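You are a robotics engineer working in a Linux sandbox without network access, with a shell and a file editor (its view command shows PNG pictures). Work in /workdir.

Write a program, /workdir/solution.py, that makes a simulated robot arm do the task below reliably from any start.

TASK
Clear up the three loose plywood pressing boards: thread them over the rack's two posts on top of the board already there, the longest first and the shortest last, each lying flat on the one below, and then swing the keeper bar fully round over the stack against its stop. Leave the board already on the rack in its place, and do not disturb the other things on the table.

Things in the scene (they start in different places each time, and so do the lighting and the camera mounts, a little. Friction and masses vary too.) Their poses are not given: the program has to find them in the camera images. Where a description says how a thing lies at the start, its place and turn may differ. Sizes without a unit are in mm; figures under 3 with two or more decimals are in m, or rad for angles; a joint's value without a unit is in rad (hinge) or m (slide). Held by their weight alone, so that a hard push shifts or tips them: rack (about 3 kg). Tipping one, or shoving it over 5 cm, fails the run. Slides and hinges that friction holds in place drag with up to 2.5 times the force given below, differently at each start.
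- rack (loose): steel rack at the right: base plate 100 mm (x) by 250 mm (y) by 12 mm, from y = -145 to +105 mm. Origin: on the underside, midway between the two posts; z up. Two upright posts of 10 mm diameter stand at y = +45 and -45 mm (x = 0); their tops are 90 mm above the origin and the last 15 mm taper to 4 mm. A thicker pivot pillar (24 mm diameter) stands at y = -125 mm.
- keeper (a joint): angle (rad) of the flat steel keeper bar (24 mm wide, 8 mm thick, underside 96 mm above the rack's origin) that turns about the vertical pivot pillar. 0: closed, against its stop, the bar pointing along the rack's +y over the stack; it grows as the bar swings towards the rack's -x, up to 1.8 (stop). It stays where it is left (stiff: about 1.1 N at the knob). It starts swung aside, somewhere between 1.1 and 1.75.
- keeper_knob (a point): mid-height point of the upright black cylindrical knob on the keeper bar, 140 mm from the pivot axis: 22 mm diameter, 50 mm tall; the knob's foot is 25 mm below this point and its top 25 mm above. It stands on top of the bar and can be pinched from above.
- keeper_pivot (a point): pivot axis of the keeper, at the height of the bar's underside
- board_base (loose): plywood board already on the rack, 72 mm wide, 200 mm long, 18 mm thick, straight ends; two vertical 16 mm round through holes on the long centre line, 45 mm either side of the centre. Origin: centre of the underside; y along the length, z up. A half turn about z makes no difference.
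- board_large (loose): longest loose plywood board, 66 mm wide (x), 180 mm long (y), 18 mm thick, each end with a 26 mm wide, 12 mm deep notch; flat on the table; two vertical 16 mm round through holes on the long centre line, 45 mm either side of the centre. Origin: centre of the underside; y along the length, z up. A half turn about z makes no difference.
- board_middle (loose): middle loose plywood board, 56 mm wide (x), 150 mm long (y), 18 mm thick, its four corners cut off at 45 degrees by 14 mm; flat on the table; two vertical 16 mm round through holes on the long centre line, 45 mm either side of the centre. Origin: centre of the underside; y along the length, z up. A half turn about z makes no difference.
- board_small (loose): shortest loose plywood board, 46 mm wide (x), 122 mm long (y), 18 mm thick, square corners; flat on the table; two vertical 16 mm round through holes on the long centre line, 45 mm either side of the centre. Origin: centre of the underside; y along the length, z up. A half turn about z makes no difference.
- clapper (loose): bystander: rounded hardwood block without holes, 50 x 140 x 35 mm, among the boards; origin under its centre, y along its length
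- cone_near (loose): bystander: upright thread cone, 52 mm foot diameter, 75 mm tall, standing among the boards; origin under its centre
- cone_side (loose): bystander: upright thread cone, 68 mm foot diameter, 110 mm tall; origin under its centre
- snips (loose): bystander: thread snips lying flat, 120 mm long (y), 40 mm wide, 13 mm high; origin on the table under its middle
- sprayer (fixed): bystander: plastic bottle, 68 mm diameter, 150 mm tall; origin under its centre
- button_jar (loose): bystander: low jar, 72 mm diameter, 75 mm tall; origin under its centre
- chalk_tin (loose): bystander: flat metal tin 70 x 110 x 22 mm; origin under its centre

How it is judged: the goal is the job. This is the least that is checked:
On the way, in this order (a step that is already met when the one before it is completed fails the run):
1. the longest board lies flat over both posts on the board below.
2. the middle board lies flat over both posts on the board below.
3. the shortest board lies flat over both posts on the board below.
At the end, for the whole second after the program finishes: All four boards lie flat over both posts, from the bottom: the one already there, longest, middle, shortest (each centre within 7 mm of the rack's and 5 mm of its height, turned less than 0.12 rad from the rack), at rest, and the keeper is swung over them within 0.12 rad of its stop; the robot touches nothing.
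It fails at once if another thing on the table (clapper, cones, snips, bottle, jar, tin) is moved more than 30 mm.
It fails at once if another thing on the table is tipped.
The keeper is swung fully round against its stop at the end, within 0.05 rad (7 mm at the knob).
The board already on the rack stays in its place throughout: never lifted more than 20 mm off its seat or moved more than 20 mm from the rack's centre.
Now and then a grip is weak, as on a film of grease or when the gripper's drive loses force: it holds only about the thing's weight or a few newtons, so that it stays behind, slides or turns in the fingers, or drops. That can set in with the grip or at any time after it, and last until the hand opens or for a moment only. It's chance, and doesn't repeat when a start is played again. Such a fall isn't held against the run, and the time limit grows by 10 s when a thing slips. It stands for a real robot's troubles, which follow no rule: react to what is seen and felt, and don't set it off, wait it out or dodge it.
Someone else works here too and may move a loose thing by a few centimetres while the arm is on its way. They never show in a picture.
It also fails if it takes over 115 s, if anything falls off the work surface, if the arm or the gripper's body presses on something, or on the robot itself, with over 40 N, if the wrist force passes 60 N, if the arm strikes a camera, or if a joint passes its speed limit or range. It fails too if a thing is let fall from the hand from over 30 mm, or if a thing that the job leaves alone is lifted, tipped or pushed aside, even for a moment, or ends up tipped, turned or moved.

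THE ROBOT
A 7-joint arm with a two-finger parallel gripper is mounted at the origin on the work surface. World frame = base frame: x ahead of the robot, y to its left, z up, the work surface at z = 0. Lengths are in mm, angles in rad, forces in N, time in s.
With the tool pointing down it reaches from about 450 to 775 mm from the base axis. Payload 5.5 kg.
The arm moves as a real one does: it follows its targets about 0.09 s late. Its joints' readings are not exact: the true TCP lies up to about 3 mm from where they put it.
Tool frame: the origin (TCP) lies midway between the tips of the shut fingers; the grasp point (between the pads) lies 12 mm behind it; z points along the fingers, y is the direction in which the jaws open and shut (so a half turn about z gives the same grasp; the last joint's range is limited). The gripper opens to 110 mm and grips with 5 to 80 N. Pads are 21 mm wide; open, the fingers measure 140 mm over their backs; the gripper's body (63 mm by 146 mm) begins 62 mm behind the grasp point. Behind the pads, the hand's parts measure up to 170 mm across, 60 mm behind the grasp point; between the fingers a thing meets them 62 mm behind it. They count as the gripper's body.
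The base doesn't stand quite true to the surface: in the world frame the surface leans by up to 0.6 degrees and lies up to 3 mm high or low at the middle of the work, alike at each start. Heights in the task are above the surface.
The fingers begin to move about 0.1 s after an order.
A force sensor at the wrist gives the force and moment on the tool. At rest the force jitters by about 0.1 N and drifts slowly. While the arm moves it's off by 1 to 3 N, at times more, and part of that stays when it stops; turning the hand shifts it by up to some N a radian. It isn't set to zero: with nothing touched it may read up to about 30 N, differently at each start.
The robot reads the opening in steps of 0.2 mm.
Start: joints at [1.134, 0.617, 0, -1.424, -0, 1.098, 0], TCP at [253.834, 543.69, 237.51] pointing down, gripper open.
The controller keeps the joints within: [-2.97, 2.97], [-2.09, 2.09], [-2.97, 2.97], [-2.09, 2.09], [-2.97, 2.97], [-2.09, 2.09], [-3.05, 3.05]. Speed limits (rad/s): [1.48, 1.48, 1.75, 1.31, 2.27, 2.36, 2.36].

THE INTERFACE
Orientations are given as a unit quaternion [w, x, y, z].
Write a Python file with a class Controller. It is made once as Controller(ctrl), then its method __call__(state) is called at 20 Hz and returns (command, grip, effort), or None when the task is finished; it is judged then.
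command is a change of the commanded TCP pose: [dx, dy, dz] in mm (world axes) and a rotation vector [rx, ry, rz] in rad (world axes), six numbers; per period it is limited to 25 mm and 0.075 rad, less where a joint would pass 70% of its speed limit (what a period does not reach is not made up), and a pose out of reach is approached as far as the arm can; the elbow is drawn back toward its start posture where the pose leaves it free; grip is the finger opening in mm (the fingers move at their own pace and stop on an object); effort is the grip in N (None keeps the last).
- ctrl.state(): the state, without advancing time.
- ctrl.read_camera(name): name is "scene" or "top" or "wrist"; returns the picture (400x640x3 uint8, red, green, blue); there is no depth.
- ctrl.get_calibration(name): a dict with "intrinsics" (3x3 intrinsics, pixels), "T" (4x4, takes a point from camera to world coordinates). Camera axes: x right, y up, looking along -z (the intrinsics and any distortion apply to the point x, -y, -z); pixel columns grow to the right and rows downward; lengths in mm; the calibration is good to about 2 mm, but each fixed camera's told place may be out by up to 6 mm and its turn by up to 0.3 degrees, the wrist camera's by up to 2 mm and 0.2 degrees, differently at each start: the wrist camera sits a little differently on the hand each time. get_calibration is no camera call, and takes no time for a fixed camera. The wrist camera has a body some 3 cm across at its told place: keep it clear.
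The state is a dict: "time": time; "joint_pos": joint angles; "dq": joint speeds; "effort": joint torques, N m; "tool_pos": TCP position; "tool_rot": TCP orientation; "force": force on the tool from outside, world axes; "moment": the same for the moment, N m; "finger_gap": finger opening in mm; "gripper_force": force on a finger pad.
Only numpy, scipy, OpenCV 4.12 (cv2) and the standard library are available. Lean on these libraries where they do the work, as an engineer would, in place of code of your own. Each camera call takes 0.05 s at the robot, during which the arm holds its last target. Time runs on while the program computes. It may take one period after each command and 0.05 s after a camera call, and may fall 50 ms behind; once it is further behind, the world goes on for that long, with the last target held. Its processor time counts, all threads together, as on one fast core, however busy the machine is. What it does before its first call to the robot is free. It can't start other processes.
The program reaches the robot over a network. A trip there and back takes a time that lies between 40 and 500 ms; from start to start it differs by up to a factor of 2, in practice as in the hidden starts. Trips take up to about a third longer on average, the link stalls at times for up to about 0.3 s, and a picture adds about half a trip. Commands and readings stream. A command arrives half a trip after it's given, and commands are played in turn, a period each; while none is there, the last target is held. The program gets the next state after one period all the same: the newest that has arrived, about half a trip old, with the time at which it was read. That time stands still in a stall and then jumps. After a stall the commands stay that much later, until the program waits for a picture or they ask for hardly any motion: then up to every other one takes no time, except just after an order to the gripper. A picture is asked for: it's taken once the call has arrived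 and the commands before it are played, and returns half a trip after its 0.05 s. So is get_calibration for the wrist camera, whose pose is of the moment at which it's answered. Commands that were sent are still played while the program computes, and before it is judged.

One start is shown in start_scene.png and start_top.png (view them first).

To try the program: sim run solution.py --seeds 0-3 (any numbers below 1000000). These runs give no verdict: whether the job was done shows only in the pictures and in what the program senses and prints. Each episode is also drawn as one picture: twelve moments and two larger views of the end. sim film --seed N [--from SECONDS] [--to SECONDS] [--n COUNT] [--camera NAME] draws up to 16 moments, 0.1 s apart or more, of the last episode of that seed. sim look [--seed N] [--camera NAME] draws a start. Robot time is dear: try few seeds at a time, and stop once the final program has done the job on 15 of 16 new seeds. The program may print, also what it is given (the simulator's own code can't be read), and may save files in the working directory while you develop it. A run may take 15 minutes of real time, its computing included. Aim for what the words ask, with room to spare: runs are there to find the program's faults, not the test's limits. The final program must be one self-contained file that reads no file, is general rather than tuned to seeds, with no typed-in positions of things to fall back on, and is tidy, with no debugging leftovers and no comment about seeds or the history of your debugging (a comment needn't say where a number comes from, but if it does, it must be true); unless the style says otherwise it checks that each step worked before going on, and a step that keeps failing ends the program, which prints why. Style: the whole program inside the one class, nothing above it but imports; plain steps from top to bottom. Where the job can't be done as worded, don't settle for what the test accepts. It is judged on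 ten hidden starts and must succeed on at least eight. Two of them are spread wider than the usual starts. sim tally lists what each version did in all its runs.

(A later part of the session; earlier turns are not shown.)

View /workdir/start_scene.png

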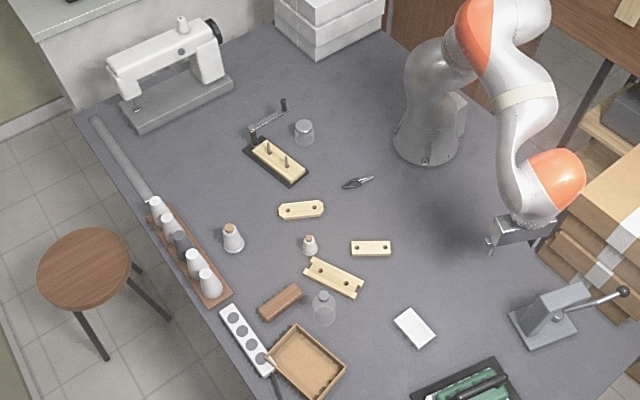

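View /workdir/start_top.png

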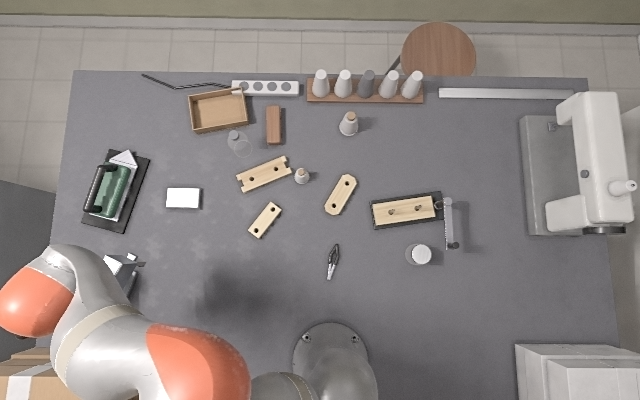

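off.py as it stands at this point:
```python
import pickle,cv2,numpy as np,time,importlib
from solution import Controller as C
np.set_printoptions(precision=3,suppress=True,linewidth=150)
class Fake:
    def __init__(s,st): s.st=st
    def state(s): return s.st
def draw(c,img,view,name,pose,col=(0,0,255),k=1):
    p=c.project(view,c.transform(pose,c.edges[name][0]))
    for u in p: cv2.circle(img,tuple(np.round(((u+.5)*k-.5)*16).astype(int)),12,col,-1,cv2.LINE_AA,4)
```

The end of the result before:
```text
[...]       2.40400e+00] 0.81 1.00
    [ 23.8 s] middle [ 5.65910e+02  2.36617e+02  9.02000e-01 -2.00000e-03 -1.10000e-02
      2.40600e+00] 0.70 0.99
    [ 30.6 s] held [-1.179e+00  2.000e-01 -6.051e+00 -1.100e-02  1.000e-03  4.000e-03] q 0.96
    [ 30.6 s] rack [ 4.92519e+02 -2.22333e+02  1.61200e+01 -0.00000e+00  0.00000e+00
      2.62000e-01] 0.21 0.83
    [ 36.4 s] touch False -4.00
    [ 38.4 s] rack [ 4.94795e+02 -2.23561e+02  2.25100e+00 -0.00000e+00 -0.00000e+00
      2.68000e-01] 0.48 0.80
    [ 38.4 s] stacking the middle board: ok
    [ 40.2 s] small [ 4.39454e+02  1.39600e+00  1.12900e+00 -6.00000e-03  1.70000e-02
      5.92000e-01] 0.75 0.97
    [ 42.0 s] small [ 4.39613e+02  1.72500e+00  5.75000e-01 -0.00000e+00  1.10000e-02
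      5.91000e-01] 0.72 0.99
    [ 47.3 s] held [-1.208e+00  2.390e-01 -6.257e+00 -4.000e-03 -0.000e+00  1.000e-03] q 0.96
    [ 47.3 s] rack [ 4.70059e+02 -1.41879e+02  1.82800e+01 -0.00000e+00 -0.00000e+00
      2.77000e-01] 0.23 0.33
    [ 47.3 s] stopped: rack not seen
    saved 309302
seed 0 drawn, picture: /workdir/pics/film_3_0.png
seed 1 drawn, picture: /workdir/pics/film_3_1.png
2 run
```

```bash
cd /workdir; cat > show.py <<'E'
import sys,pickle,cv2,numpy as np
d=pickle.load(open(f'd/r{sys.argv[1]}.pk','rb'))
idx=[int(a) for a in sys.argv[2:]] or range(len(d['shots']))
W=[]
for i in idx:
    im=d['shots'][i][1][...,::-1].copy(); cv2.putText(im,f"{i} t={d['shots'][i][3]['time']:.1f}",(5,390),0,.6,(0,255,255),2); W.append(im)
while len(W)%3: W.append(W[0]*0)
cv2.imwrite('m.png',np.vstack([np.hstack(W[i:i+3]) for i in range(0,len(W),3)]))
E
cat > plot.py <<'E'
import sys,pickle,numpy as np
np.set_printoptions(precision=1,suppress=True,linewidth=170)
d=pickle.load(open(f'd/r{sys.argv[1]}.pk','rb')); a,b=float(sys.argv[2]),float(sys.argv[3]); k=int(sys.argv[4]) if len(sys.argv)>4 else 1
L=[l for l in d['log'] if a<=l[0]['time']<=b]; f0=L[0][0]['force']
for st,t,o in L[::k]: print(f"{st['time']:.2f}",st['tool_pos'],t[:3],'F',st['force']-f0,f"gap {st['finger_gap']:.1f}/{o:.0f} gf {st['gripper_force']:.1f}")
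E
python3 show.py 327749 1 2 3 4 6 7 8 10 11; python3 plot.py 327749 5.8 18 2; echo; python3 plot.py 327749 31 41 3
```

View /workdir/m.png

```text
5.81 [552.4  46.8  52. ] [552.4  46.7  48.2] F [0. 0. 0.] gap 106.0/82 gf 0.0
5.91 [552.4  46.8  52. ] [552.5  46.6  40. ] F [-0.1 -0.2  0.1] gap 106.0/82 gf 0.0
6.01 [552.4  46.7  51.9] [552.6  46.6  31.9] F [-0.1 -0.1  0.7] gap 106.0/82 gf 0.0
6.11 [552.5  46.8  49.7] [552.6  46.5  28.1] F [-0.  -0.1  1.7] gap 99.1/82 gf 0.0
6.20 [552.6  46.7  43.6] [552.6  46.5  28.1] F [ 0.1 -0.4  1.1] gap 84.6/82 gf 0.0
6.30 [552.6  46.7  35.3] [552.6  46.5  28.1] F [-0.6 -0.6 -0.2] gap 82.3/82 gf 0.0
6.40 [552.5  46.6  29.6] [552.6  46.5  28.1] F [-0.1 -0.5 -0.8] gap 82.0/82 gf 0.0
6.50 [552.5  46.6  28.2] [552.6  46.5  25.2] F [-0.2 -0.2  0.3] gap 82.0/82 gf 0.0
6.61 [552.6  46.7  28.1] [552.6  46.5  22.3] F [-0.1 -0.1  0.3] gap 82.0/82 gf 0.0
6.70 [552.6  46.6  28.2] [552.6  46.5  19.4] F [-0.3 -0.2  0.9] gap 82.0/82 gf 0.0
6.80 [552.7  46.7  26.6] [552.6  46.5  16.4] F [-0.6 -0.3  0.6] gap 82.0/82 gf 0.0
6.91 [552.6  46.6  23.5] [552.6  46.5  13.5] F [-0.5  0.1  0.9] gap 82.0/82 gf 0.0
7.01 [552.6  46.6  20.6] [552.6  46.5  10.6] F [-0.2 -0.6  0.3] gap 82.0/82 gf 0.0
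7.11 [552.6  46.5  17.7] [552.6  46.5   7.6] F [-0.4  0.2  0.6] gap 82.0/82 gf 0.0
7.20 [552.6  46.6  15. ] [552.6  46.5   7.6] F [-0.   0.2  0.3] gap 82.0/82 gf 0.0
7.31 [552.6  46.6  11.8] [552.6  46.5   7.6] F [ 0.2 -0.5  0.2] gap 82.0/82 gf 0.0
7.40 [552.7  46.6   9.2] [552.6  46.5   7.6] F [ 0.2 -0.4  0.4] gap 82.0/82 gf 0.0
7.51 [552.6  46.6   7.7] [552.6  46.5   7.6] F [ 0.1 -0.2 -0.1] gap 82.0/46 gf 0.0
7.61 [552.6  46.6   7.7] [552.6  46.5   7.6] F [ 0.4 -0.2  0.2] gap 82.0/46 gf 0.0
7.70 [552.6  46.6   7.6] [552.6  46.5   7.6] F [ 0.3 -0.3  0.3] gap 82.0/46 gf 0.0
7.80 [552.6  46.6   7.7] [552.6  46.5   7.6] F [ 0.5 -0.1  0.2] gap 82.0/46 gf 0.0
7.90 [552.6  46.6   7.7] [552.6  46.5   7.6] F [ 0.2 -1.9  0.9] gap 65.8/46 gf 17.0
8.01 [552.7  46.6   7.7] [552.6  46.5   8.3] F [ 0.4 -0.2  0.4] gap 65.8/46 gf 18.0
8.10 [552.6  46.6   7.7] [552.6  46.5  13.3] F [0.6 0.1 0.4] gap 65.8/46 gf 18.0
8.21 [552.7  46.6   7.7] [552.6  46.5  22.2] F [ 0.4 -0.1  0.5] gap 65.8/46 gf 18.0
8.31 [552.6  46.6   7.9] [552.6  46.5  34.3] F [ 0.2 -0.3 -1.6] gap 65.8/46 gf 18.0
8.40 [552.5  46.6  10.6] [552.6  46.5  48.5] F [-0.2 -0.3 -1.6] gap 65.8/46 gf 18.0
8.50 [552.4  46.6  17.6] [552.6  46.5  63.9] F [ 0.2  0.1 -1.9] gap 65.8/46 gf 18.0
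8.60 [552.5  46.6  28.1] [552.6  46.5  79.5] F [ 0.3 -1.  -2.1] gap 65.8/46 gf 18.0
8.71 [552.5  46.6  42.4] [552.6  46.5  94.4] F [ 0.  -1.  -0.7] gap 65.8/46 gf 18.0
8.80 [552.6  46.6  56.1] [552.6  46.5 107.7] F [ 0.4 -0.  -1.5] gap 65.8/46 gf 18.0
8.90 [552.6  46.6  71.6] [552.6  46.5 118.3] F [-0.1 -1.1 -1.2] gap 65.8/46 gf 18.0
9.00 [552.6  46.6  86.9] [552.6  46.5 125.4] F [-0.4 -0.9 -0.1] gap 65.8/46 gf 18.0
9.10 [552.7  46.6 101.1] [552.6  46.5 128. ] F [-0.5 -0.4 -0.7] gap 65.8/46 gf 18.0
9.19 [552.7  46.7 112.2] [552.6  44.8 128. ] F [ 0.1 -1.3 -0.2] gap 65.8/46 gf 18.0
9.30 [552.7  46.6 122. ] [552.4  40.  128. ] F [-0.1 -0.6 -0.4] gap 65.8/46 gf 18.0
9.40 [552.7  46.6 126.9] [552.1  32.5 128. ] F [-0.4 -0.4  0.1] gap 65.8/46 gf 18.0
9.45 [552.7  46.5 127.7] [551.6  23.  128. ] F [-0.2 -0.  -0.4] gap 65.8/46 gf 18.0
9.61 [552.5  42.2 128. ] [550.7  11.8 128. ] F [ 0.5 -1.1 -0.2] gap 65.8/46 gf 18.0
9.70 [552.4  39.5 128. ] [549.5  -0.6 128. ] F [ 0.   1.6 -1.1] gap 65.8/46 gf 18.0
9.81 [552.1  32.5 128. ] [548.  -13.6 128. ] F [-0.3  0.9 -0.7] gap 65.8/46 gf 18.0
9.90 [551.6  23.8 128. ] [546.  -26.7 128. ] F [-1.2  2.  -1.1] gap 65.8/46 gf 18.0
10.00 [550.8  12.9 128. ] [543.9 -39.5 128. ] F [-1.1  2.8 -1.5] gap 65.8/46 gf 18.0
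10.11 [549.5  -0.5 127.9] [541.5 -51.6 128. ] F [-1.4  2.1 -1. ] gap 65.8/46 gf 18.0
10.19 [548.2 -11.2 128. ] [539.2 -62.4 128. ] F [-2.5  3.9 -0.5] gap 65.8/46 gf 18.0
10.29 [546.4 -24.3 128. ] [537.1 -71.6 128. ] F [-2.7  3.  -0.5] gap 65.8/46 gf 18.0
10.40 [544.  -38.3 128. ] [535.3 -78.7 128. ] F [-3.7  4.  -0.4] gap 65.8/46 gf 18.0
10.50 [541.8 -50.4 128. ] [534.1 -83.2 128. ] F [-4.1  3.2 -0. ] gap 65.8/46 gf 18.0
10.60 [539.4 -61.3 128. ] [533.6 -84.8 128. ] F [-4.4  3.2 -0.6] gap 65.8/46 gf 18.0
10.70 [537.2 -70.6 128. ] [533.6 -84.8 128. ] F [-4.7  3.3  0.2] gap 65.8/46 gf 18.0
10.81 [535.4 -78.3 128. ] [533.6 -84.8 128. ] F [-6.5  3.  -0.6] gap 65.8/46 gf 18.0
11.34 [533.6 -84.7 128. ] [535.5 -87.  127.6] F [-6.5  4.3 -1.4] gap 65.8/46 gf 18.0
11.43 [533.6 -84.7 128. ] [540.6 -93.2 126.7] F [-6.5  4.4 -1.1] gap 65.8/46 gf 18.0
11.53 [533.6 -84.7 128. ] [ 548.2 -102.2  125.3] F [-6.9  4.4 -0.8] gap 65.8/46 gf 18.0
11.63 [534.6 -85.9 127.8] [ 557.5 -113.2  123.7] F [-7.2  4.3 -0.3] gap 65.8/46 gf 18.0
11.73 [538.1 -90.  127.2] [ 567.5 -125.2  121.9] F [-6.6  4.5 -0.5] gap 65.8/46 gf 18.0
11.83 [544.4 -97.5 126.1] [ 577.5 -137.1  120.1] F [-7.4  4.4 -1.1] gap 65.8/46 gf 18.0
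11.93 [ 552.9 -107.5  124.6] [ 586.8 -148.1  118.4] F [-5.7  4.  -0.7] gap 65.8/46 gf 18.0
12.04 [ 563.4 -120.   122.7] [ 594.4 -157.2  117.1] F [-6.8  4.2 -1.1] gap 65.8/46 gf 18.0
12.14 [ 573.4 -132.   120.9] [ 599.5 -163.3  116.1] F [-5.8  3.7 -1.4] gap 65.8/46 gf 18.0
12.23 [ 582.2 -142.6  119.3] [ 601.4 -165.6  115.8] F [-6.2  4.1 -0.4] gap 65.8/46 gf 18.0
12.33 [ 590.6 -152.7  117.8] [ 601.4 -165.6  113.6] F [-5.7  3.9 -0.1] gap 65.8/46 gf 18.0
12.44 [ 597.4 -160.8  116.5] [ 601.4 -165.6  108.8] F [-5.9  4.  -0.8] gap 65.8/46 gf 18.0
12.54 [ 600.7 -164.7  115.9] [ 601.4 -165.6  104. ] F [-5.5  3.7 -0.7] gap 65.8/46 gf 18.0
12.63 [ 601.4 -165.5  114.9] [ 601.4 -165.6  101.8] F [-6.6  4.3  0.2] gap 65.8/46 gf 18.0
12.74 [ 601.5 -165.6  110.9] [ 601.4 -165.6  101.8] F [-6.3  4.2 -0.1] gap 65.8/46 gf 18.0
12.83 [ 601.4 -165.5  106.4] [ 601.4 -165.6  101.8] F [-6.4  4.  -0.6] gap 65.8/46 gf 18.0
12.93 [ 601.4 -165.5  102.9] [ 601.4 -165.6  101.8] F [-6.2  3.7 -1.6] gap 65.8/46 gf 18.0
13.04 [ 601.4 -165.5  101.8] [ 601.4 -165.6   99.6] F [-6.1  3.9 -0.6] gap 65.8/46 gf 18.0
13.14 [ 601.4 -165.5  101.8] [ 601.4 -165.6   97.4] F [-5.9  4.  -0.6] gap 65.8/46 gf 18.0
13.24 [ 601.4 -165.6  101.8] [ 601.4 -165.6   95.3] F [-6.2  4.  -0.2] gap 65.8/46 gf 18.0
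13.34 [ 601.5 -165.6  100.6] [ 601.4 -165.6   93.1] F [-6.6  4.1 -0.4] gap 65.8/46 gf 18.0
13.44 [ 601.4 -165.5   98.4] [ 601.4 -165.6   90.9] F [-7.   4.7 -0.7] gap 65.8/46 gf 18.0
13.53 [ 601.4 -165.6   96.4] [ 601.4 -165.6   88.7] F [-6.5  4.8 -1. ] gap 65.8/46 gf 18.0
13.64 [ 601.4 -165.5   94. ] [ 601.4 -165.6   86.5] F [-6.4  3.6 -1.2] gap 65.8/46 gf 18.0
13.73 [ 601.4 -165.5   92. ] [ 601.4 -165.6   84.4] F [-5.9  4.2 -0.8] gap 65.8/46 gf 18.0
13.84 [ 601.4 -165.5   89.6] [ 601.4 -165.6   82.2] F [-6.5  4.  -0.6] gap 65.8/46 gf 18.0
13.93 [ 601.4 -165.6   87.7] [ 601.4 -165.6   80. ] F [-6.8  4.1 -0.5] gap 65.8/46 gf 18.0
14.03 [ 601.4 -165.6   85.4] [ 601.4 -165.6   77.8] F [-6.5  4.6 -0.7] gap 65.8/46 gf 18.0
14.12 [ 601.5 -165.5   83.5] [ 601.4 -165.6   77.8] F [-6.4  4.4 -0.7] gap 65.8/46 gf 18.0
14.24 [ 601.4 -165.6   80.9] [ 601.4 -165.6   77.8] F [-6.5  4.1 -0.6] gap 65.8/46 gf 18.0
14.32 [ 601.5 -165.6   79.2] [ 601.4 -165.6   77.8] F [-6.2  4.2 -1. ] gap 65.8/46 gf 18.0
14.44 [ 601.4 -165.5   77.9] [ 601.4 -165.6   73.9] F [-6.2  4.  -1. ] gap 65.8/46 gf 18.0
14.54 [ 601.4 -165.6   77.8] [ 601.4 -165.6   70. ] F [-6.3  3.8 -0.7] gap 65.8/46 gf 18.0
14.64 [ 601.4 -165.6   77.8] [ 601.4 -165.6   66.1] F [-6.4  3.7 -0.1] gap 65.8/46 gf 18.0
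14.73 [ 601.5 -165.6   75.8] [ 601.4 -165.6   62.2] F [-6.4  4.  -0.3] gap 65.8/46 gf 18.0
14.83 [ 601.4 -165.5   72. ] [ 601.4 -165.6   58.3] F [-6.7  4.  -0.8] gap 65.8/46 gf 18.0
14.94 [ 601.4 -165.6   67.8] [ 601.4 -165.6   54.4] F [-6.5  3.9 -0.9] gap 65.8/46 gf 18.0
15.04 [ 601.4 -165.6   63.9] [ 601.4 -165.6   50.5] F [-6.8  4.  -0.8] gap 65.8/46 gf 18.0
15.13 [ 601.4 -165.6   60.3] [ 601.4 -165.6   46.6] F [-7.1  4.3 -0.7] gap 65.8/46 gf 18.0
15.23 [ 601.4 -165.5   56.4] [ 601.4 -165.6   42.8] F [-5.9  4.  -0.9] gap 65.8/46 gf 18.0
15.34 [ 601.4 -165.6   52.2] [ 601.4 -165.6   40.8] F [-6.6  4.1 -1.3] gap 65.8/46 gf 18.0
15.44 [ 601.4 -165.5   48.3] [ 601.4 -165.6   40.8] F [-6.3  4.  -0.7] gap 65.8/46 gf 18.0
15.54 [ 601.4 -165.6   44.4] [ 601.4 -165.6   40.8] F [-6.5  3.7 -0.8] gap 65.8/46 gf 18.0
15.64 [ 601.4 -165.5   41.3] [ 601.4 -165.6   40.8] F [-5.6  4.1 -1.8] gap 65.8/46 gf 18.0
15.73 [ 601.4 -165.6   40.8] [ 601.4 -165.6   40.2] F [-5.7  4.5 -0.9] gap 65.8/46 gf 18.0
15.84 [ 601.4 -165.5   40.8] [ 601.4 -165.6   39.6] F [-5.8  4.6 -1.1] gap 65.8/46 gf 18.0
15.93 [ 601.4 -165.5   40.8] [ 601.4 -165.6   39.1] F [-5.7  4.6 -0.6] gap 65.8/46 gf 18.0
16.03 [ 601.4 -165.6   40.5] [ 601.4 -165.6   38.5] F [-5.8  4.3 -0.6] gap 65.8/46 gf 18.0
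16.13 [ 601.5 -165.5   40. ] [ 601.4 -165.6   37.9] F [-6.3  4.4 -0.8] gap 65.8/46 gf 18.0
16.23 [ 601.4 -165.6   39.4] [ 601.4 -165.6   37.3] F [-6.2  4.4 -0.7] gap 65.8/46 gf 18.0
16.33 [ 601.4 -165.6   38.8] [ 601.4 -165.6   36.7] F [-6.6  4.2 -0.4] gap 65.8/46 gf 18.0
16.40 [ 601.4 -165.5   38.4] [ 601.4 -165.6   36.2] F [-6.8  4.  -0.7] gap 65.8/46 gf 18.0
16.53 [ 601.4 -165.5   37.6] [ 601.4 -165.6   35.6] F [-6.4  4.2 -0.7] gap 65.8/46 gf 18.0
16.64 [ 601.4 -165.6   37.1] [ 601.4 -165.6   35. ] F [-6.7  4.3  0.3] gap 65.8/46 gf 18.0
16.74 [ 601.5 -165.6   36.8] [ 601.4 -165.6   35.3] F [-10.5   5.2  13.9] gap 65.8/46 gf 18.0
16.83 [ 601.6 -165.6   36.6] [ 601.5 -165.6   36.8] F [-13.    6.   26.2] gap 65.8/46 gf 18.0
16.94 [ 601.7 -165.6   36.3] [ 601.5 -165.6   36.8] F [-14.8   6.2  31.2] gap 65.8/82 gf 18.0
17.03 [ 601.8 -165.7   36. ] [ 601.5 -165.6   36.8] F [-14.2   6.1  34.6] gap 65.8/82 gf 18.0
17.14 [ 601.6 -165.7   36.2] [ 601.5 -165.6   36.8] F [-6.4  4.4 -1. ] gap 65.8/82 gf 18.0
17.24 [ 601.6 -165.6   36.8] [ 601.5 -165.6   36.8] F [-6.3  4.1 -0.6] gap 65.8/82 gf 18.0
17.34 [ 601.6 -165.6   36.9] [ 601.5 -165.6   36.8] F [-6.2  4.   0.3] gap 79.3/82 gf 0.0
17.44 [ 601.6 -165.6   36.9] [ 601.5 -165.6   40.3] F [-6.3  3.9  0.1] gap 81.6/110 gf 0.0
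17.54 [ 601.6 -165.6   36.9] [ 601.5 -165.6   49.9] F [-6.2  3.9  0.4] gap 82.0/110 gf 0.0
17.63 [ 601.5 -165.6   36.8] [ 601.5 -165.6   64.2] F [-6.3  4.   0. ] gap 82.0/110 gf 0.0
17.74 [ 601.5 -165.5   37.6] [ 601.5 -165.6   81.7] F [-7.   4.2 -1. ] gap 82.0/110 gf 0.0
17.83 [ 601.4 -165.5   42.1] [ 601.5 -165.6  101. ] F [-6.3  4.5 -1.3] gap 101.8/110 gf 0.0
17.94 [ 601.4 -165.5   53.5] [ 601.5 -165.6  120.6] F [-6.3  4.7 -0.5] gap 109.2/110 gf 0.0

31.02 [539.2 -94.9 128.6] [ 570.4 -130.   130.9] F [0. 0. 0.] gap 55.9/36 gf 18.0
31.18 [ 552.  -109.4  129.5] [ 584.5 -146.   132. ] F [ 0.8 -1.1 -0.2] gap 55.9/36 gf 18.0
31.32 [ 566.1 -125.2  130.6] [ 595.1 -157.9  132.8] F [ 0.9 -1.1  0.4] gap 55.9/36 gf 18.0
31.47 [ 580.  -140.9  131.7] [ 599.2 -162.5  133.1] F [ 0.4 -0.7  0.5] gap 55.9/36 gf 18.0
31.62 [ 592.4 -155.   132.6] [ 599.2 -162.5  127.6] F [ 1.2 -1.4  0.8] gap 55.9/36 gf 18.0
31.77 [ 598.5 -161.8  133. ] [ 599.2 -162.5  119.8] F [ 1.7 -1.5  0.6] gap 55.9/36 gf 18.0
31.93 [ 599.3 -162.6  129.7] [ 599.2 -162.5  119.1] F [ 0.8 -0.7  0.5] gap 55.9/36 gf 18.0
32.08 [ 599.2 -162.6  121.8] [ 599.2 -162.5  119.1] F [ 1.2 -0.9 -0.4] gap 55.9/36 gf 18.0
32.22 [ 599.1 -162.6  119.1] [ 599.2 -162.5  116.9] F [ 0.9 -1.   0.1] gap 55.9/36 gf 18.0
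32.38 [ 599.1 -162.6  119.1] [ 599.2 -162.5  113.6] F [ 0.7 -1.   0.4] gap 55.9/36 gf 18.0
32.52 [ 599.2 -162.6  117.8] [ 599.2 -162.5  110.3] F [ 0.8 -1.1  0.6] gap 55.9/36 gf 18.0
32.67 [ 599.2 -162.6  114.7] [ 599.2 -162.5  107.1] F [ 1.  -1.4  0.2] gap 55.9/36 gf 18.0
32.83 [ 599.2 -162.5  111.3] [ 599.2 -162.5  103.8] F [ 0.8 -1.2  0.6] gap 55.9/36 gf 18.0
32.98 [ 599.2 -162.5  108. ] [ 599.2 -162.5  100.5] F [ 0.8 -0.9  0.7] gap 55.9/36 gf 18.0
33.12 [ 599.2 -162.6  104.9] [ 599.2 -162.5   97.3] F [ 1.2 -0.5  0.6] gap 55.9/36 gf 18.0
33.26 [ 599.2 -162.6  101.8] [ 599.2 -162.5   95.1] F [ 1.4 -0.9  0.2] gap 55.9/36 gf 18.0
33.42 [ 599.2 -162.6   98.2] [ 599.2 -162.5   95.1] F [ 1.  -1.   0.7] gap 55.9/36 gf 18.0
33.58 [ 599.1 -162.5   95.3] [ 599.2 -162.5   93.2] F [ 1.  -0.8 -0.5] gap 55.9/36 gf 18.0
33.73 [ 599.2 -162.6   95.1] [ 599.2 -162.5   87.5] F [ 0.9 -0.9  0.3] gap 55.9/36 gf 18.0
33.87 [ 599.3 -162.6   94.6] [ 599.2 -162.5   81.8] F [ 0.9 -1.1  1.5] gap 55.9/36 gf 18.0
34.02 [ 599.3 -162.6   89.4] [ 599.2 -162.5   76.1] F [ 0.5 -0.9  1.1] gap 55.9/36 gf 18.0
34.17 [ 599.3 -162.6   83.8] [ 599.2 -162.5   76.1] F [ 1.6 -2.9  1.1] gap 55.9/36 gf 18.0
34.32 [ 599.4 -162.9   78.2] [ 599.2 -162.5   76.1] F [ 3.7 -5.7  0.5] gap 55.9/36 gf 18.0
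34.48 [ 599.4 -163.    76.3] [ 599.2 -162.5   76.1] F [ 3.6 -5.9  1.6] gap 55.9/36 gf 18.0
34.61 [ 599.4 -163.    76.2] [ 599.2 -162.5   76.1] F [ 3.3 -5.9  1.7] gap 55.9/36 gf 18.0
34.77 [ 599.4 -163.    76.2] [ 599.2 -162.5   76.1] F [ 3.6 -5.8  1.8] gap 55.9/36 gf 18.0
34.92 [ 599.5 -163.    76.3] [ 599.2 -162.5   76.1] F [ 3.4 -5.9  1.6] gap 55.9/36 gf 18.0
35.07 [ 599.5 -163.    76.3] [ 599.2 -162.5   76.1] F [ 3.3 -5.9  1.7] gap 55.9/36 gf 18.0
35.22 [ 599.4 -163.    76.2] [ 599.2 -162.5   76.1] F [ 3.2 -5.9  1.4] gap 55.9/36 gf 18.0
35.38 [ 599.5 -163.    76.3] [ 599.2 -162.5   76.1] F [ 3.5 -5.9  1.5] gap 55.9/36 gf 18.0
35.52 [ 599.5 -163.    76.3] [ 599.2 -162.5   76.1] F [ 3.4 -6.   1.7] gap 55.9/36 gf 18.0
35.67 [ 599.5 -163.    76.3] [ 599.2 -162.5   76.1] F [ 3.4 -6.1  1.6] gap 55.9/36 gf 18.0
35.82 [ 599.5 -163.    76.3] [ 599.2 -162.5   76.1] F [ 3.2 -5.9  1.6] gap 55.9/36 gf 18.0
35.98 [ 599.5 -162.9   76.3] [ 599.2 -162.5   76.1] F [ 3.3 -6.2  1.5] gap 55.9/36 gf 18.0
36.12 [ 599.5 -163.    76.3] [ 599.2 -162.5   76.1] F [ 3.4 -6.1  1.6] gap 55.9/36 gf 18.0
36.27 [ 599.4 -163.    76.2] [ 599.2 -162.5   76.1] F [ 3.4 -5.9  1.8] gap 55.9/36 gf 18.0
36.42 [ 599.4 -163.    76.3] [ 599.2 -162.5   76.1] F [ 3.2 -6.   1.6] gap 55.9/36 gf 18.0
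36.57 [ 599.5 -163.    76.3] [ 599.2 -162.5   76.1] F [ 3.2 -5.9  1.6] gap 55.9/36 gf 18.0
36.73 [ 599.5 -163.    76.3] [ 599.2 -162.5   76.1] F [ 3.3 -6.   1.5] gap 55.9/36 gf 18.0
36.88 [ 599.4 -163.    76.3] [ 599.2 -162.5   76.1] F [ 3.  -6.1  1.5] gap 55.9/36 gf 18.0
37.02 [ 599.4 -163.    76.3] [ 599.2 -162.5   76.1] F [ 3.3 -5.9  1.6] gap 55.9/36 gf 18.0
37.16 [ 599.5 -163.    76.3] [ 599.2 -162.5   76.1] F [ 3.2 -5.9  1.6] gap 55.9/36 gf 18.0
37.32 [ 599.5 -163.    76.2] [ 599.2 -162.5   75.5] F [ 3.3 -6.   1.6] gap 55.9/36 gf 18.0
37.48 [ 599.5 -163.    76.3] [ 599.2 -162.5   74.6] F [ 3.4 -6.   1.5] gap 55.9/36 gf 18.0
37.62 [ 599.5 -163.    75.9] [ 599.2 -162.5   73.7] F [ 3.2 -6.1  1.6] gap 55.9/36 gf 18.0
37.77 [ 599.5 -163.    75.1] [ 599.2 -162.5   72.8] F [ 3.  -6.2  1.8] gap 55.9/36 gf 18.0
37.92 [ 599.5 -162.9   74.2] [ 599.2 -162.5   71.9] F [ 3.1 -5.6  2. ] gap 55.9/36 gf 18.0
38.07 [ 599.5 -163.    73.2] [ 599.2 -162.5   71. ] F [ 3.1 -5.2  1.6] gap 55.9/36 gf 18.0
38.23 [ 599.5 -163.    72.3] [ 599.2 -162.5   70.1] F [ 3.3 -6.   1.8] gap 55.9/36 gf 18.0
38.38 [ 599.5 -162.9   71.5] [ 599.2 -162.5   69.2] F [ 3.8 -5.9  1.6] gap 55.9/36 gf 18.0
38.52 [ 599.5 -162.9   70.6] [ 599.2 -162.5   68.3] F [ 3.5 -5.6  1.8] gap 55.9/36 gf 18.0
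38.67 [ 599.5 -163.    69.7] [ 599.2 -162.5   67.4] F [ 3.3 -5.2  1.3] gap 55.9/36 gf 18.0
38.82 [ 599.5 -163.    68.8] [ 599.2 -162.5   67.1] F [ 3.5 -5.2  1.4] gap 55.9/36 gf 18.0
38.98 [ 599.5 -163.    67.9] [ 599.2 -162.5   67.1] F [ 3.6 -5.1  1.5] gap 55.9/36 gf 18.0
39.12 [ 599.5 -162.9   67.3] [ 599.2 -162.5   67.1] F [ 3.3 -4.9  1.7] gap 55.9/36 gf 18.0
39.27 [ 599.4 -162.9   67.3] [ 599.2 -162.5   67.1] F [ 3.2 -4.7  1.6] gap 55.9/36 gf 18.0
39.42 [ 599.5 -162.9   67.3] [ 599.2 -162.5   67.1] F [ 3.2 -4.8  1.7] gap 55.9/36 gf 18.0
39.57 [ 599.5 -163.    67.3] [ 599.2 -162.5   67.1] F [ 3.2 -4.8  1.7] gap 55.9/36 gf 18.0
39.73 [ 599.5 -163.    67.3] [ 599.2 -162.5   67.1] F [ 3.4 -4.8  1.7] gap 55.9/36 gf 18.0
39.88 [ 599.5 -163.    67.3] [ 599.2 -162.5   67.1] F [ 3.3 -4.7  1.6] gap 55.9/36 gf 18.0
40.02 [ 599.5 -163.    67.3] [ 599.2 -162.5   67.1] F [ 3.1 -4.9  1.6] gap 55.9/36 gf 18.0
40.17 [ 599.5 -163.    67.3] [ 599.2 -162.5   67.1] F [ 3.3 -4.8  1.9] gap 55.9/36 gf 18.0
40.33 [ 599.5 -163.    67.3] [ 599.2 -162.5   67.1] F [ 3.3 -5.   1.7] gap 55.9/36 gf 18.0
40.48 [ 599.5 -162.9   67.2] [ 599.2 -162.5   67.1] F [ 3.1 -4.9  1.8] gap 55.9/36 gf 18.0
40.62 [ 599.5 -163.    67.3] [ 599.2 -162.5   67.1] F [ 3.3 -4.8  1.7] gap 55.9/36 gf 18.0
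40.77 [ 599.5 -163.    67.3] [ 599.2 -162.5   67.1] F [ 3.1 -4.9  1.8] gap 55.9/72 gf 18.0
40.92 [ 599.5 -162.9   67.2] [ 599.2 -162.5   67.1] F [ 3.4 -4.7  1.8] gap 55.9/72 gf 18.0
```

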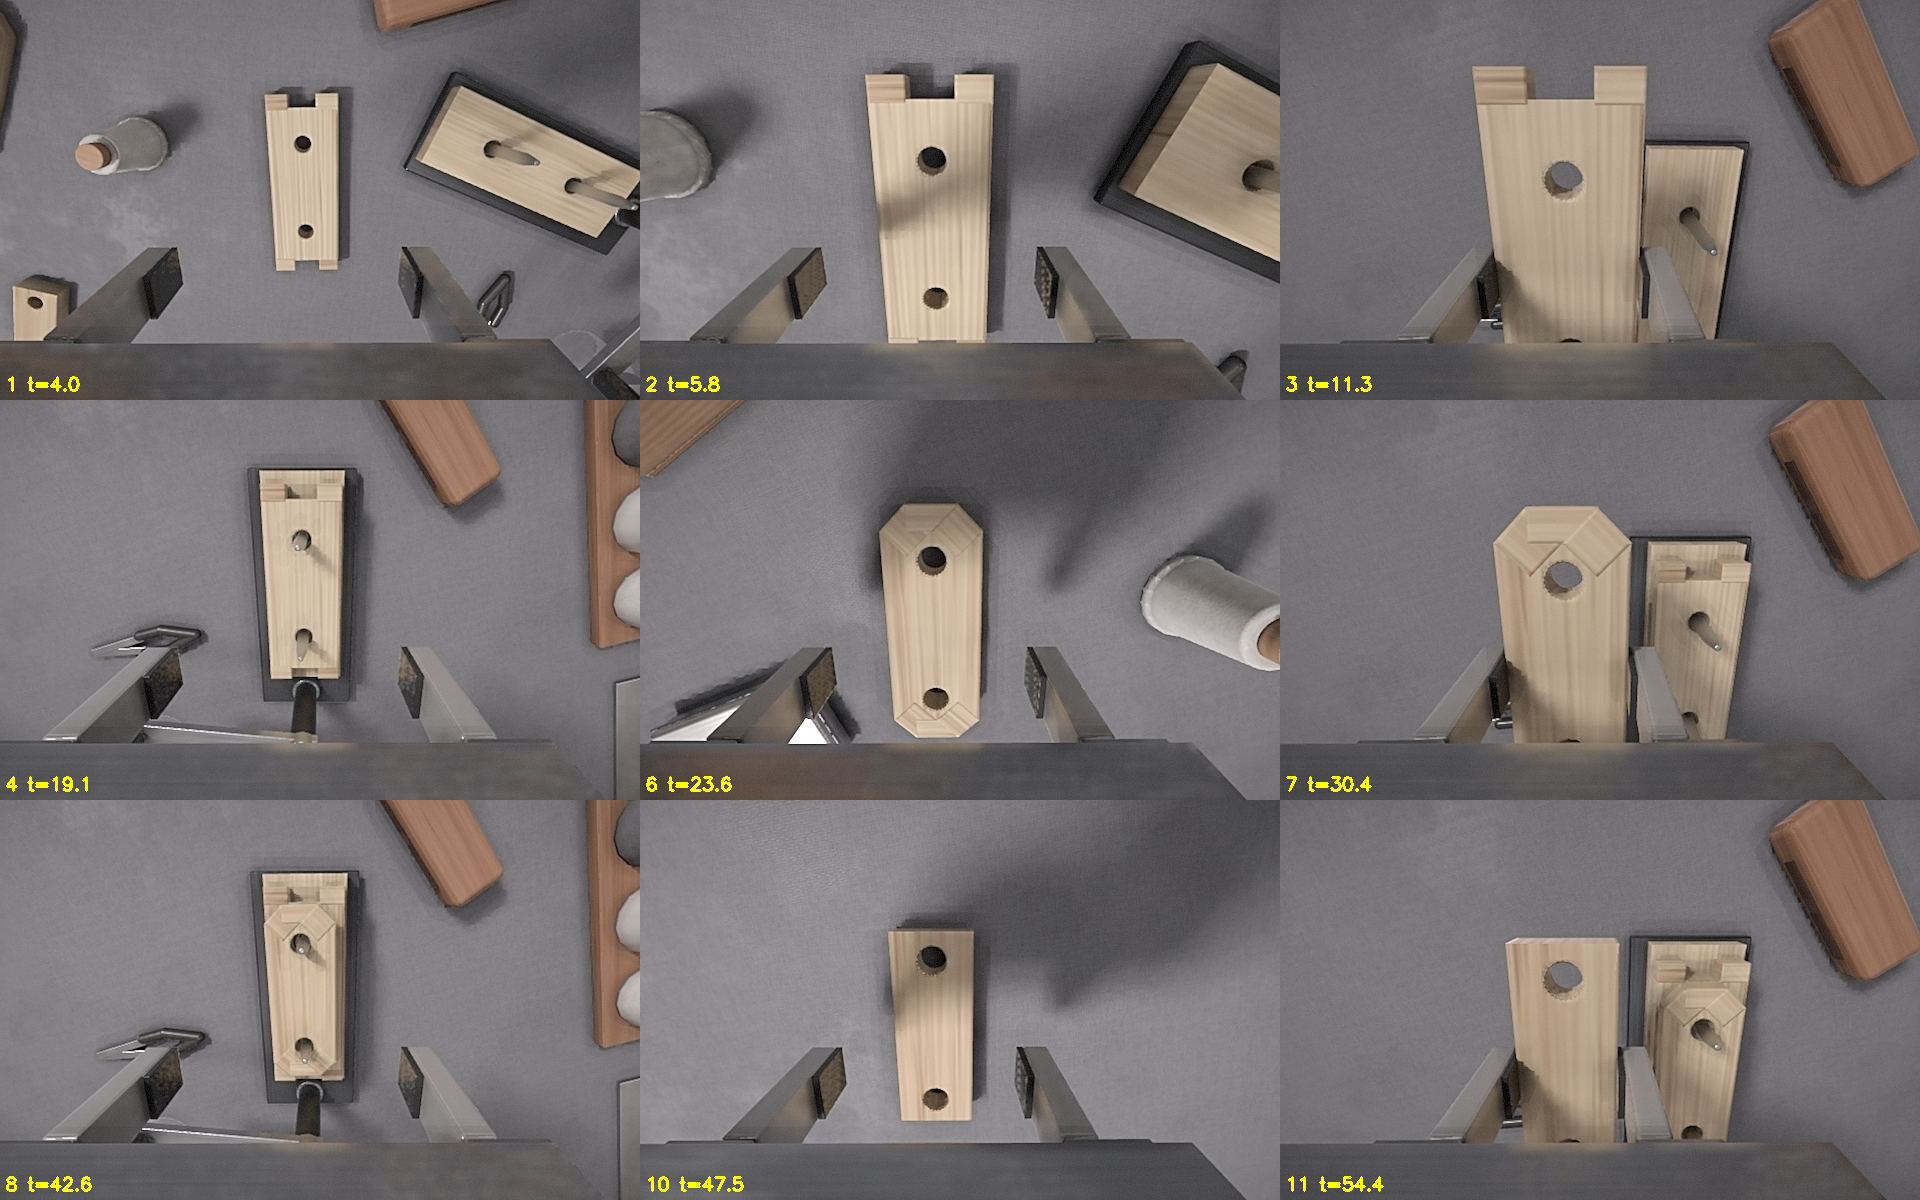

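```bash
cd /workdir; cat >> off.py <<'E'
def load(key):
    d=pickle.load(open(f'd/r{key}.pk','rb')); c=C(Fake(d['shots'][0][3])); c.wrist_lens=d['lens']; c.wrist_mount=d['mount']; return d,c
def getview(d,c,i):
    n,im,cal,st=d['shots'][i]; c.state=st; h=c.hand_pose()
    if n=='wrist':
        v=c.make_view(im,c.wrist_lens,c.matrix(h)@c.wrist_mount); c.hide_hand(v,h,st['finger_gap'])
    else: v=c.make_view(im,cal['intrinsics'],cal['T'])
    v.hand=h; v.im=im[...,::-1].copy(); return v
E
cat > t2.py <<'E'
from off import *
W=[]
for key,rack in ((327749,[601.6,-165.0,0.3,0,0,-.295]),(309302,[494.5,-223.5,-1,0,0,.265])):
    d,c=load(key); c.rack=np.array(rack)
    for i in (4,8):
        v=getview(d,c,i); row=[]
        for y in (45,-45):
            g=np.arange(-16,16.1,.125); P=np.dstack([*np.meshgrid(g,y-g),np.full((len(g),len(g)),90)])
            px=c.project(v,c.transform(c.rack,P)).astype(np.float32)
            a=cv2.remap(v.im,px,None,cv2.INTER_CUBIC); s=cv2.cvtColor(np.clip(cv2.remap(v.saturation,px,None,cv2.INTER_CUBIC)*500,0,255).astype(np.uint8),8)
            for q in (a,s): cv2.circle(q,(128,128),16,(0,0,255),1); row.append(q)
        W.append(np.hstack(row))
cv2.imwrite('m.png',np.vstack(W))
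E
python3 t2.py
```

View /workdir/m.png

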